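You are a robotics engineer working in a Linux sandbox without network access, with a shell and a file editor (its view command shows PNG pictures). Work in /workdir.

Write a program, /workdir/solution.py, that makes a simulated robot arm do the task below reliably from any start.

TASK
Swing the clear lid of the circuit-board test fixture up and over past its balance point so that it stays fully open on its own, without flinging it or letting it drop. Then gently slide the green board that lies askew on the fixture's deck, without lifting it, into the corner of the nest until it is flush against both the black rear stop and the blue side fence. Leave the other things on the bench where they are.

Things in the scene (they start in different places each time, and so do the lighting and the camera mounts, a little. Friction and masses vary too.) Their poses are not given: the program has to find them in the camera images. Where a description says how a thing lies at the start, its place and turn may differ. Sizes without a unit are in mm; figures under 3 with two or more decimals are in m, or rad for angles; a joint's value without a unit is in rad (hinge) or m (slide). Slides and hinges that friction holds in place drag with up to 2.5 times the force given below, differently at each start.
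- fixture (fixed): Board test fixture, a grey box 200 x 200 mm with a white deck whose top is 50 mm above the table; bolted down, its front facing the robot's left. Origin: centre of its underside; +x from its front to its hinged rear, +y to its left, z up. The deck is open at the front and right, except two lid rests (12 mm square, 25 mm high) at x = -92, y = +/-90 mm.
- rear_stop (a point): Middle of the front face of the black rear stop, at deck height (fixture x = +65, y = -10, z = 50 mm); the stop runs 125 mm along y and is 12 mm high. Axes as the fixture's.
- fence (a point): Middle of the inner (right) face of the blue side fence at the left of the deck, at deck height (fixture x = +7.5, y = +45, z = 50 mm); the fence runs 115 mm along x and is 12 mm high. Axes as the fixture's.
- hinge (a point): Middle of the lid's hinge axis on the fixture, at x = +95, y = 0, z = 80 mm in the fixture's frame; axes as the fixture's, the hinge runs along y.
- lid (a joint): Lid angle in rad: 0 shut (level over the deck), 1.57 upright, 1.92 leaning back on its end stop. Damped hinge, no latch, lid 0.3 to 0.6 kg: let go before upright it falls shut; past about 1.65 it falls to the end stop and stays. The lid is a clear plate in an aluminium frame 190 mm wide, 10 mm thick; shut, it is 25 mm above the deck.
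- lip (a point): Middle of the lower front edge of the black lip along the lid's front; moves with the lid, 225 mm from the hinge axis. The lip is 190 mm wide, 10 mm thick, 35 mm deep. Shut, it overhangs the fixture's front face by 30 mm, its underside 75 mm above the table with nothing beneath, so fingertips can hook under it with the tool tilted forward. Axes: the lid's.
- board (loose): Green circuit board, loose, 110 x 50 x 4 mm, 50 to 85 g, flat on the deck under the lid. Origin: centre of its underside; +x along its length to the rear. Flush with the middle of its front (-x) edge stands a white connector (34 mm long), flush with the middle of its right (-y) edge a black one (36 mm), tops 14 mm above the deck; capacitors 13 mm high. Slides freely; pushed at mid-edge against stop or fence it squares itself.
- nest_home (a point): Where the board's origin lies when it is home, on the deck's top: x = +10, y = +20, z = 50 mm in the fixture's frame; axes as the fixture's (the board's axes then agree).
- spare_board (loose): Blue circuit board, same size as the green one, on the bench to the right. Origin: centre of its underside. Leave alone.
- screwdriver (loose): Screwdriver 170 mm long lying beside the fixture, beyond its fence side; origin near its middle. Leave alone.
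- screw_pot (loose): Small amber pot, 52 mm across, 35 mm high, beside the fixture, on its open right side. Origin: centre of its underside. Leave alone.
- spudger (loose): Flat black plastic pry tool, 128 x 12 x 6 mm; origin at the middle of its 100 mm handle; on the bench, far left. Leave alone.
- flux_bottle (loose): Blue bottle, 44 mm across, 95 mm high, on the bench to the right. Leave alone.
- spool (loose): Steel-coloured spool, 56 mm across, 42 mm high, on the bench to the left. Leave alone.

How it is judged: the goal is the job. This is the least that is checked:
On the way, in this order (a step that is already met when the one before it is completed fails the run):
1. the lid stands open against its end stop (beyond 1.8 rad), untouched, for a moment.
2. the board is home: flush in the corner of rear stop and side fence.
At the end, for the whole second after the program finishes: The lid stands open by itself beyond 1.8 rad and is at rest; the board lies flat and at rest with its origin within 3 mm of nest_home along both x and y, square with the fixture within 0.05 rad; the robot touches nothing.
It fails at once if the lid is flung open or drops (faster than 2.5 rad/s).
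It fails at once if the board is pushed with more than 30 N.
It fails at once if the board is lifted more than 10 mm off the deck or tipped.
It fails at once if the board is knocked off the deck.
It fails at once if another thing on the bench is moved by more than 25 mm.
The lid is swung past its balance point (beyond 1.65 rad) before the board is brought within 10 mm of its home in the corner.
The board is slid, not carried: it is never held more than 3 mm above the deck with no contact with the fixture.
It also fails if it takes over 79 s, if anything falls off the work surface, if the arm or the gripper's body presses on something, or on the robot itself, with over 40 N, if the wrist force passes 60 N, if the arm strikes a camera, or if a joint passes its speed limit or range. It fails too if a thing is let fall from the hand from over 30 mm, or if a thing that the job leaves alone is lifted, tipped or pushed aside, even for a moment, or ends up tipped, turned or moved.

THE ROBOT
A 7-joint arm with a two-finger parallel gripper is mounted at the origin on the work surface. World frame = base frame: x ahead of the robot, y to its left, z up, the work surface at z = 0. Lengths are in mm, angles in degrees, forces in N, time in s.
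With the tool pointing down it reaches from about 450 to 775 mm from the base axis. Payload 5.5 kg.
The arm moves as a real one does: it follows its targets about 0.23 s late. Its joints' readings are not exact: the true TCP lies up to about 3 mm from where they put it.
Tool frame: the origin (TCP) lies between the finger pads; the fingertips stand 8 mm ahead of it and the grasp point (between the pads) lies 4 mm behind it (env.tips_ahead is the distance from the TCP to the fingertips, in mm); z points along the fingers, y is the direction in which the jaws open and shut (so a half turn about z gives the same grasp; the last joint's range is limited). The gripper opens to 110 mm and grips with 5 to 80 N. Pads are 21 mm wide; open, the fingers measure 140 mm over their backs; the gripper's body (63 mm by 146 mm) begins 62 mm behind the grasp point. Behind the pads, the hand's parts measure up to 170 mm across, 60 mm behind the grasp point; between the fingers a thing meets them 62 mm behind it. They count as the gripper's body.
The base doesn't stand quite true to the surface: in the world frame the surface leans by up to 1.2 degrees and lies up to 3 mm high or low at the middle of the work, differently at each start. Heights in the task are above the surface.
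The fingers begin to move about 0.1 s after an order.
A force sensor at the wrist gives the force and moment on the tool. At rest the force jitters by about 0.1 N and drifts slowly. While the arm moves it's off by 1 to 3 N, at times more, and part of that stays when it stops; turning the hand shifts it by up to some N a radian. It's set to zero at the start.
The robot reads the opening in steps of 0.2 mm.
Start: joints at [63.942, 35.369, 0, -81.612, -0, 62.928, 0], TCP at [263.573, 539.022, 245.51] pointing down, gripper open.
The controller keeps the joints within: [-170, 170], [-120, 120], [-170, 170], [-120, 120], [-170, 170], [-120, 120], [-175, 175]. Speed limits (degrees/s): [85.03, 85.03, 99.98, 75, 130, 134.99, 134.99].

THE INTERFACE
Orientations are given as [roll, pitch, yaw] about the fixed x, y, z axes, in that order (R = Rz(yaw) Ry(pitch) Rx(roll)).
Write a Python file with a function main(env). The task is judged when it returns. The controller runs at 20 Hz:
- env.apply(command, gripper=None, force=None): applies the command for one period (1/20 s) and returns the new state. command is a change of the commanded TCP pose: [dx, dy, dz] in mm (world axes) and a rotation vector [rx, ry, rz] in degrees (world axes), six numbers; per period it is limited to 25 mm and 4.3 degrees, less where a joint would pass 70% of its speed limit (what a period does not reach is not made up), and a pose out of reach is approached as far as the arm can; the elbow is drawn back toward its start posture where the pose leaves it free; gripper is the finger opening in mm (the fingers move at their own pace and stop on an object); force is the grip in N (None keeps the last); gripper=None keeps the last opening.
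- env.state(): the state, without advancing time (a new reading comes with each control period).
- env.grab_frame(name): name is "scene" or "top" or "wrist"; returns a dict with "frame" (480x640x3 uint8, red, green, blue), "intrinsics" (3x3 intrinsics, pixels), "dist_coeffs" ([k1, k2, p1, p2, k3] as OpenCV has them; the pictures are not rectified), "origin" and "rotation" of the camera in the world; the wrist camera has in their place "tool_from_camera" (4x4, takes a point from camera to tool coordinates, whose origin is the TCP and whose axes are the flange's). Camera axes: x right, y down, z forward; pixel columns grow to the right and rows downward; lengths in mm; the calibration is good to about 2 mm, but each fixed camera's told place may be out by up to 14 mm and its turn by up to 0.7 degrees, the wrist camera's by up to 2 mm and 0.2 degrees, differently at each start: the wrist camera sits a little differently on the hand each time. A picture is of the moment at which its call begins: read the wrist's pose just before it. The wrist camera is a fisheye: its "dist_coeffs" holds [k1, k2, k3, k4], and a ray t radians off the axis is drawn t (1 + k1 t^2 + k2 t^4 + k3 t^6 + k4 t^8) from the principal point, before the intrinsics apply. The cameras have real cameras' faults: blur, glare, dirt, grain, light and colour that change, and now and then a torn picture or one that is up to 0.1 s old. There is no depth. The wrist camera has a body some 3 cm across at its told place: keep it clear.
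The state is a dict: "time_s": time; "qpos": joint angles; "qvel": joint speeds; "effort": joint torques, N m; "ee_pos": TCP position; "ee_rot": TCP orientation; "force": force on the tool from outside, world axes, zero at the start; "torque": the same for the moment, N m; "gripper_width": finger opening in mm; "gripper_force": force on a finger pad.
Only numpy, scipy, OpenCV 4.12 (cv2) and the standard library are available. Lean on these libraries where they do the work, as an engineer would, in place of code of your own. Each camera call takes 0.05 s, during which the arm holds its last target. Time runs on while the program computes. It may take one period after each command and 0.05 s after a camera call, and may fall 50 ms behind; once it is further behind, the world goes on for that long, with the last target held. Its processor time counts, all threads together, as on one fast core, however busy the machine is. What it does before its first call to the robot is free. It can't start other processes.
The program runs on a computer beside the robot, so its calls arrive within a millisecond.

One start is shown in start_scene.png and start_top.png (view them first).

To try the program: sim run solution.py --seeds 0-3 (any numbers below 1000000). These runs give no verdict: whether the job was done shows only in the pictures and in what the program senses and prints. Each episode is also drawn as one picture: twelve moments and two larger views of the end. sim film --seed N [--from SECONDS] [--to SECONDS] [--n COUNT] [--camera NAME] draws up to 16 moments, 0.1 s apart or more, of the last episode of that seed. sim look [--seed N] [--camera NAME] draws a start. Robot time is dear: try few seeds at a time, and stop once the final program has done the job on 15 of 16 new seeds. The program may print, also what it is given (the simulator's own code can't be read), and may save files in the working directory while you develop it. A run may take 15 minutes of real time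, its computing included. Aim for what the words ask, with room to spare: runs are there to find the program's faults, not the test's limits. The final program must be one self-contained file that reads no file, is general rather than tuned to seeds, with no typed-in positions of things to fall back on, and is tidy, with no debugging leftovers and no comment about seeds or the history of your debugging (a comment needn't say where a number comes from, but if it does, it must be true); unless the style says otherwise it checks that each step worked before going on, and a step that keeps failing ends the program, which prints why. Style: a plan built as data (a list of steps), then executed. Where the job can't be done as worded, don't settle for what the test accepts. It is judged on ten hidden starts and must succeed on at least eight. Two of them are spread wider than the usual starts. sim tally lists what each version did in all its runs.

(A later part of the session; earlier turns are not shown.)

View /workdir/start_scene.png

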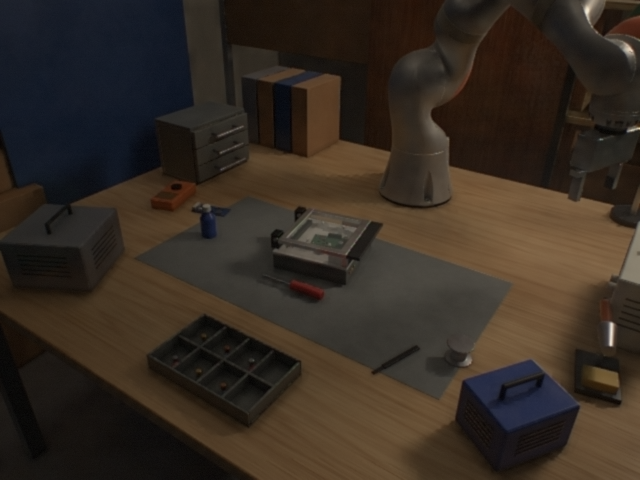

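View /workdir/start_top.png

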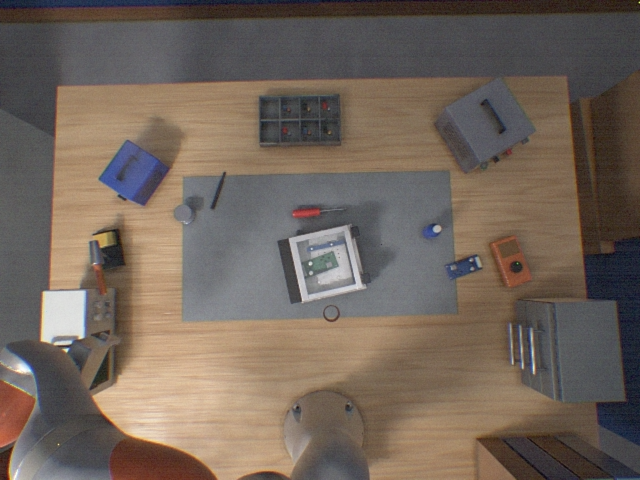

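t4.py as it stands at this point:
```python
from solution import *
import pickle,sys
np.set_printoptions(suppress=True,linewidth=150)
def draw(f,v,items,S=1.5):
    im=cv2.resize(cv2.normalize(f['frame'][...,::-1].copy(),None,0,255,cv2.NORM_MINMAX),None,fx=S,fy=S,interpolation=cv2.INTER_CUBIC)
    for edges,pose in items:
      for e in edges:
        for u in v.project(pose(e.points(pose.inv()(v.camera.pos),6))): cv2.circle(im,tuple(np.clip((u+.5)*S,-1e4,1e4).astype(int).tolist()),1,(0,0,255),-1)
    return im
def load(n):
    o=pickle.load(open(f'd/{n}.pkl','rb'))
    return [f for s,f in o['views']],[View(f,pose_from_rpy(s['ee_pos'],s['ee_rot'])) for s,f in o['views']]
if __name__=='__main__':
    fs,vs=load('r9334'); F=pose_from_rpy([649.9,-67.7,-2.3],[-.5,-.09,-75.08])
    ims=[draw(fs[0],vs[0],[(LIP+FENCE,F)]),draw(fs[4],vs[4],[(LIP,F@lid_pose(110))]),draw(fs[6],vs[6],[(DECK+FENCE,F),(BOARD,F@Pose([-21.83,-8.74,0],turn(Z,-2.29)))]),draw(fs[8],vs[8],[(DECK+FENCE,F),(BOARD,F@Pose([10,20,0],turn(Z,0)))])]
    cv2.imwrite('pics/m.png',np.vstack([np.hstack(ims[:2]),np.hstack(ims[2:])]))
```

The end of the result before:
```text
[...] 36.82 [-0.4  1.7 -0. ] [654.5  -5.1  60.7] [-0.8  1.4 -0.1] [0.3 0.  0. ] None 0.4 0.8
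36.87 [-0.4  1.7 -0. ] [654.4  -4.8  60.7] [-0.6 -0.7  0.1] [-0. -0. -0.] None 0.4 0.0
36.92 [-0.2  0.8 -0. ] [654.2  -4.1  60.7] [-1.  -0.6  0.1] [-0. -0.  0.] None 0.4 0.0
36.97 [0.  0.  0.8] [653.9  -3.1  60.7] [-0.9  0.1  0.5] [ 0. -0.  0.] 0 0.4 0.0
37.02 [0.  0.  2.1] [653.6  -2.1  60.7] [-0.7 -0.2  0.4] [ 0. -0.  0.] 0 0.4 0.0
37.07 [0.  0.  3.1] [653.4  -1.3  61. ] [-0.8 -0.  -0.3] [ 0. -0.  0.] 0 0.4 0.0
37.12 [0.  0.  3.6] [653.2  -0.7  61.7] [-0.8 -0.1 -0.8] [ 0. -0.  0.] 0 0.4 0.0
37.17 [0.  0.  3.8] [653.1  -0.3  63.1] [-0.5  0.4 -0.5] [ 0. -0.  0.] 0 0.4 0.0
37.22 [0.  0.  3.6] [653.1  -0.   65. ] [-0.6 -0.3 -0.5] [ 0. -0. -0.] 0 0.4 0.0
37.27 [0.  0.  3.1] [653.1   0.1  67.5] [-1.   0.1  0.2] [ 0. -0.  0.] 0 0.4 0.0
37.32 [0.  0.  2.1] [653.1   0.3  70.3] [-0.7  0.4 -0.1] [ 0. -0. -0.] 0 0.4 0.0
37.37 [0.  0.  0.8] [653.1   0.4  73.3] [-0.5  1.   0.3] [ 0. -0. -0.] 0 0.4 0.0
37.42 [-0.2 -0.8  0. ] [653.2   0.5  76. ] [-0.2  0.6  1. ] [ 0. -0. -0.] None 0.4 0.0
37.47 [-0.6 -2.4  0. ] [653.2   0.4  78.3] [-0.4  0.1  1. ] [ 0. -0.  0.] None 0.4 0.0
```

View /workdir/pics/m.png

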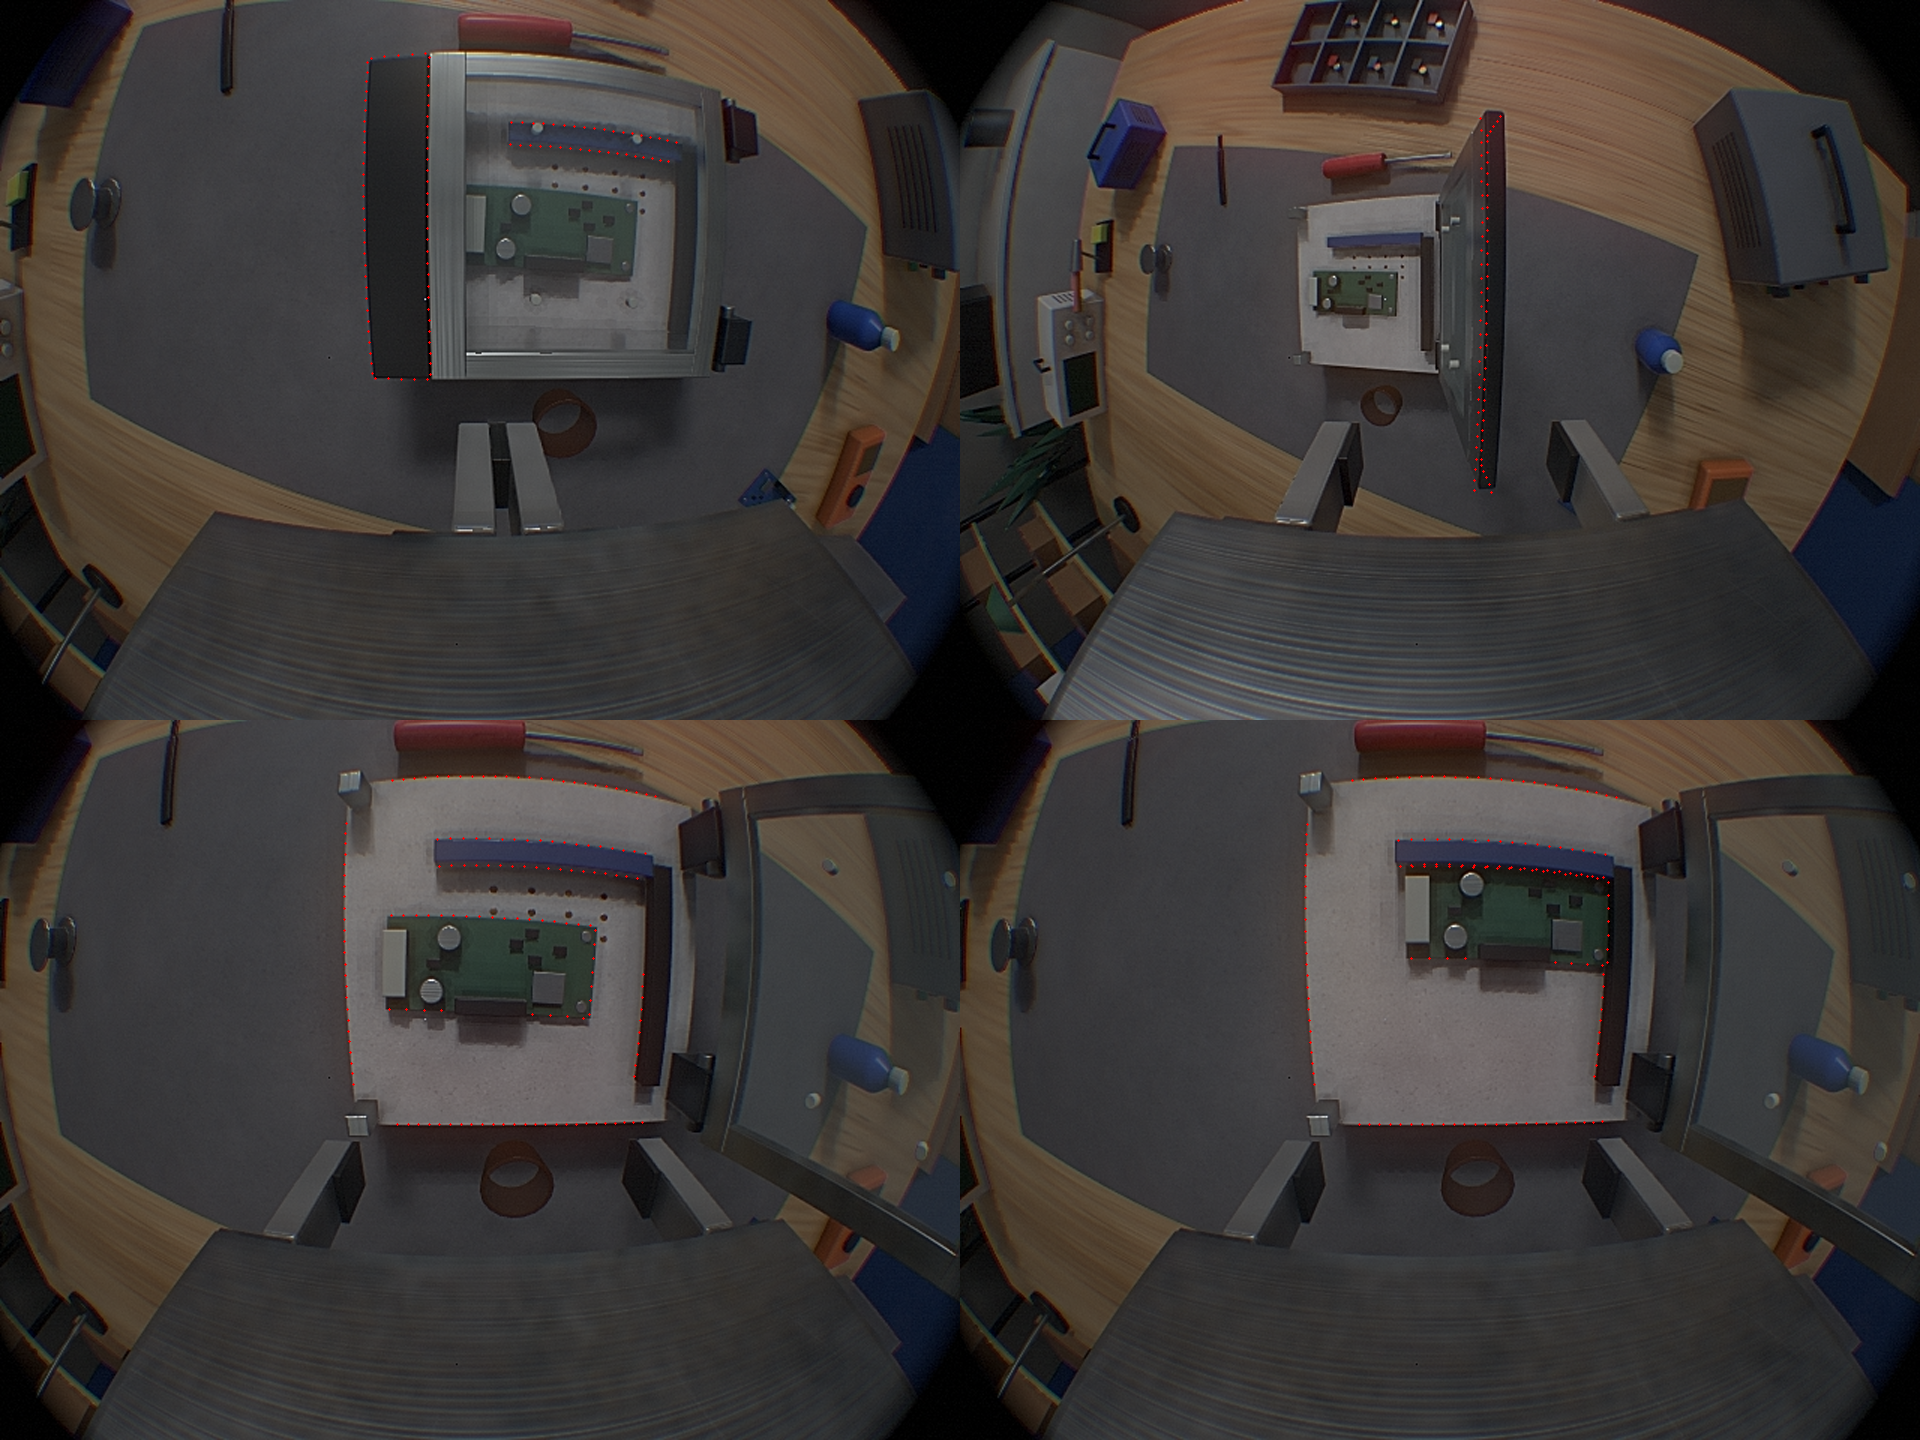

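```bash
cd /workdir; for i in $(seq 10 39); do sim look --seed $i --camera top; done | awk '{print $2}' > looks.txt; cat > t5.py <<'E'
from t4 import *
o=pickle.load(open('d/r9334.pkl','rb')); f0=o['other'][0][1]
ims=[]
for p in open('looks.txt').read().split():
    f=dict(f0,frame=cv2.imread(p)[...,::-1].copy()); v=View(f)
    F,s=search(v,LIP+FENCE,Pose([600,0,0],turn(Z,-90)),230,np.arange(-45,46,3),3.)
    G,_=fit([v],LIP+FENCE,F,[10,10,0,0,0,3]); B,sb=search(v,BOARD,G,70,np.arange(-45,46,3),1.5); b=G.inv()@B
    print(F.pos[:2],round(F.yaw),round(s,2),b.pos[:2].round(),round(b.yaw),round(sb,2))
    u=(v.project(F.pos[None]+[0,0,80])[0]*2).astype(int)
    ims.append(draw(f,v,[(LIP+FENCE,F)],2)[u[1]-140:u[1]+140,u[0]-150:u[0]+150])
cv2.imwrite('pics/m.png',np.vstack([np.hstack(ims[i:i+6]) for i in range(0,30,6)]))
E
python3 t5.py
```

View /workdir/pics/m.png

```text
[ 510. -150.] -105 0.75 [-24. -15.] 9 0.28
[ 594. -105.] -108 0.7 [ 7. 16.] 0 0.29
[579. -51.] -102 0.75 [-23. -10.] -12 0.28
[636.  -6.] -99 0.73 [-27.  -2.] -12 0.32
[552.  21.] -81 0.73 [-18.  -9.] 3 0.26
[510. -51.] -108 0.71 [-21. -14.] -6 0.31
[645.  36.] -96 0.74 [-20. -17.] 9 0.25
[ 576. -156.] -96 0.71 [-26. -11.] 3 0.29
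[585.  84.] -108 0.7 [-14.  -8.] 3 0.36
[570.  54.] -105 0.72 [-22.  -4.] 0 0.38
[582.  48.] -90 0.75 [45. 20.] 3 0.28
[528. -60.] -105 0.76 [11. 18.] 0 0.32
[ 510. -192.] -84 0.73 [15.  3.] -3 0.25
[507. -81.] -105 0.75 [ 6. 18.] 0 0.3
[ 570. -135.] -93 0.73 [10. 18.] 0 0.28
[ 471. -102.] -93 0.72 [-30. -15.] 12 0.33
[636. -30.] -84 0.7 [-16.  -8.] -9 0.32
[ 504. -168.] -99 0.71 [ 7. 20.] 0 0.28
[597. -57.] -108 0.72 [ 8. 16.] 0 0.25
[ 480. -150.] -99 0.73 [14. 20.] 0 0.23
[ 453. -126.] -84 0.72 [-15.  -2.] -12 0.32
[618. -51.] -93 0.73 [ 8. 18.] 0 0.24
[537. 114.] -96 0.69 [-16.  -2.] 3 0.24
[609.  27.] -99 0.74 [15. 18.] 0 0.28
[471.   3.] -87 0.7 [41. 20.] 0 0.17
[603. -42.] -75 0.73 [-24. -18.] 9 0.3
[618.  78.] -96 0.7 [-16.  -9.] 9 0.3
[510.   3.] -84 0.7 [-21.  -9.] -12 0.25
[657. -12.] -87 0.73 [-13. -14.] -6 0.23
[651. -18.] -99 0.64 [ 8. 16.] 0 0.28
```

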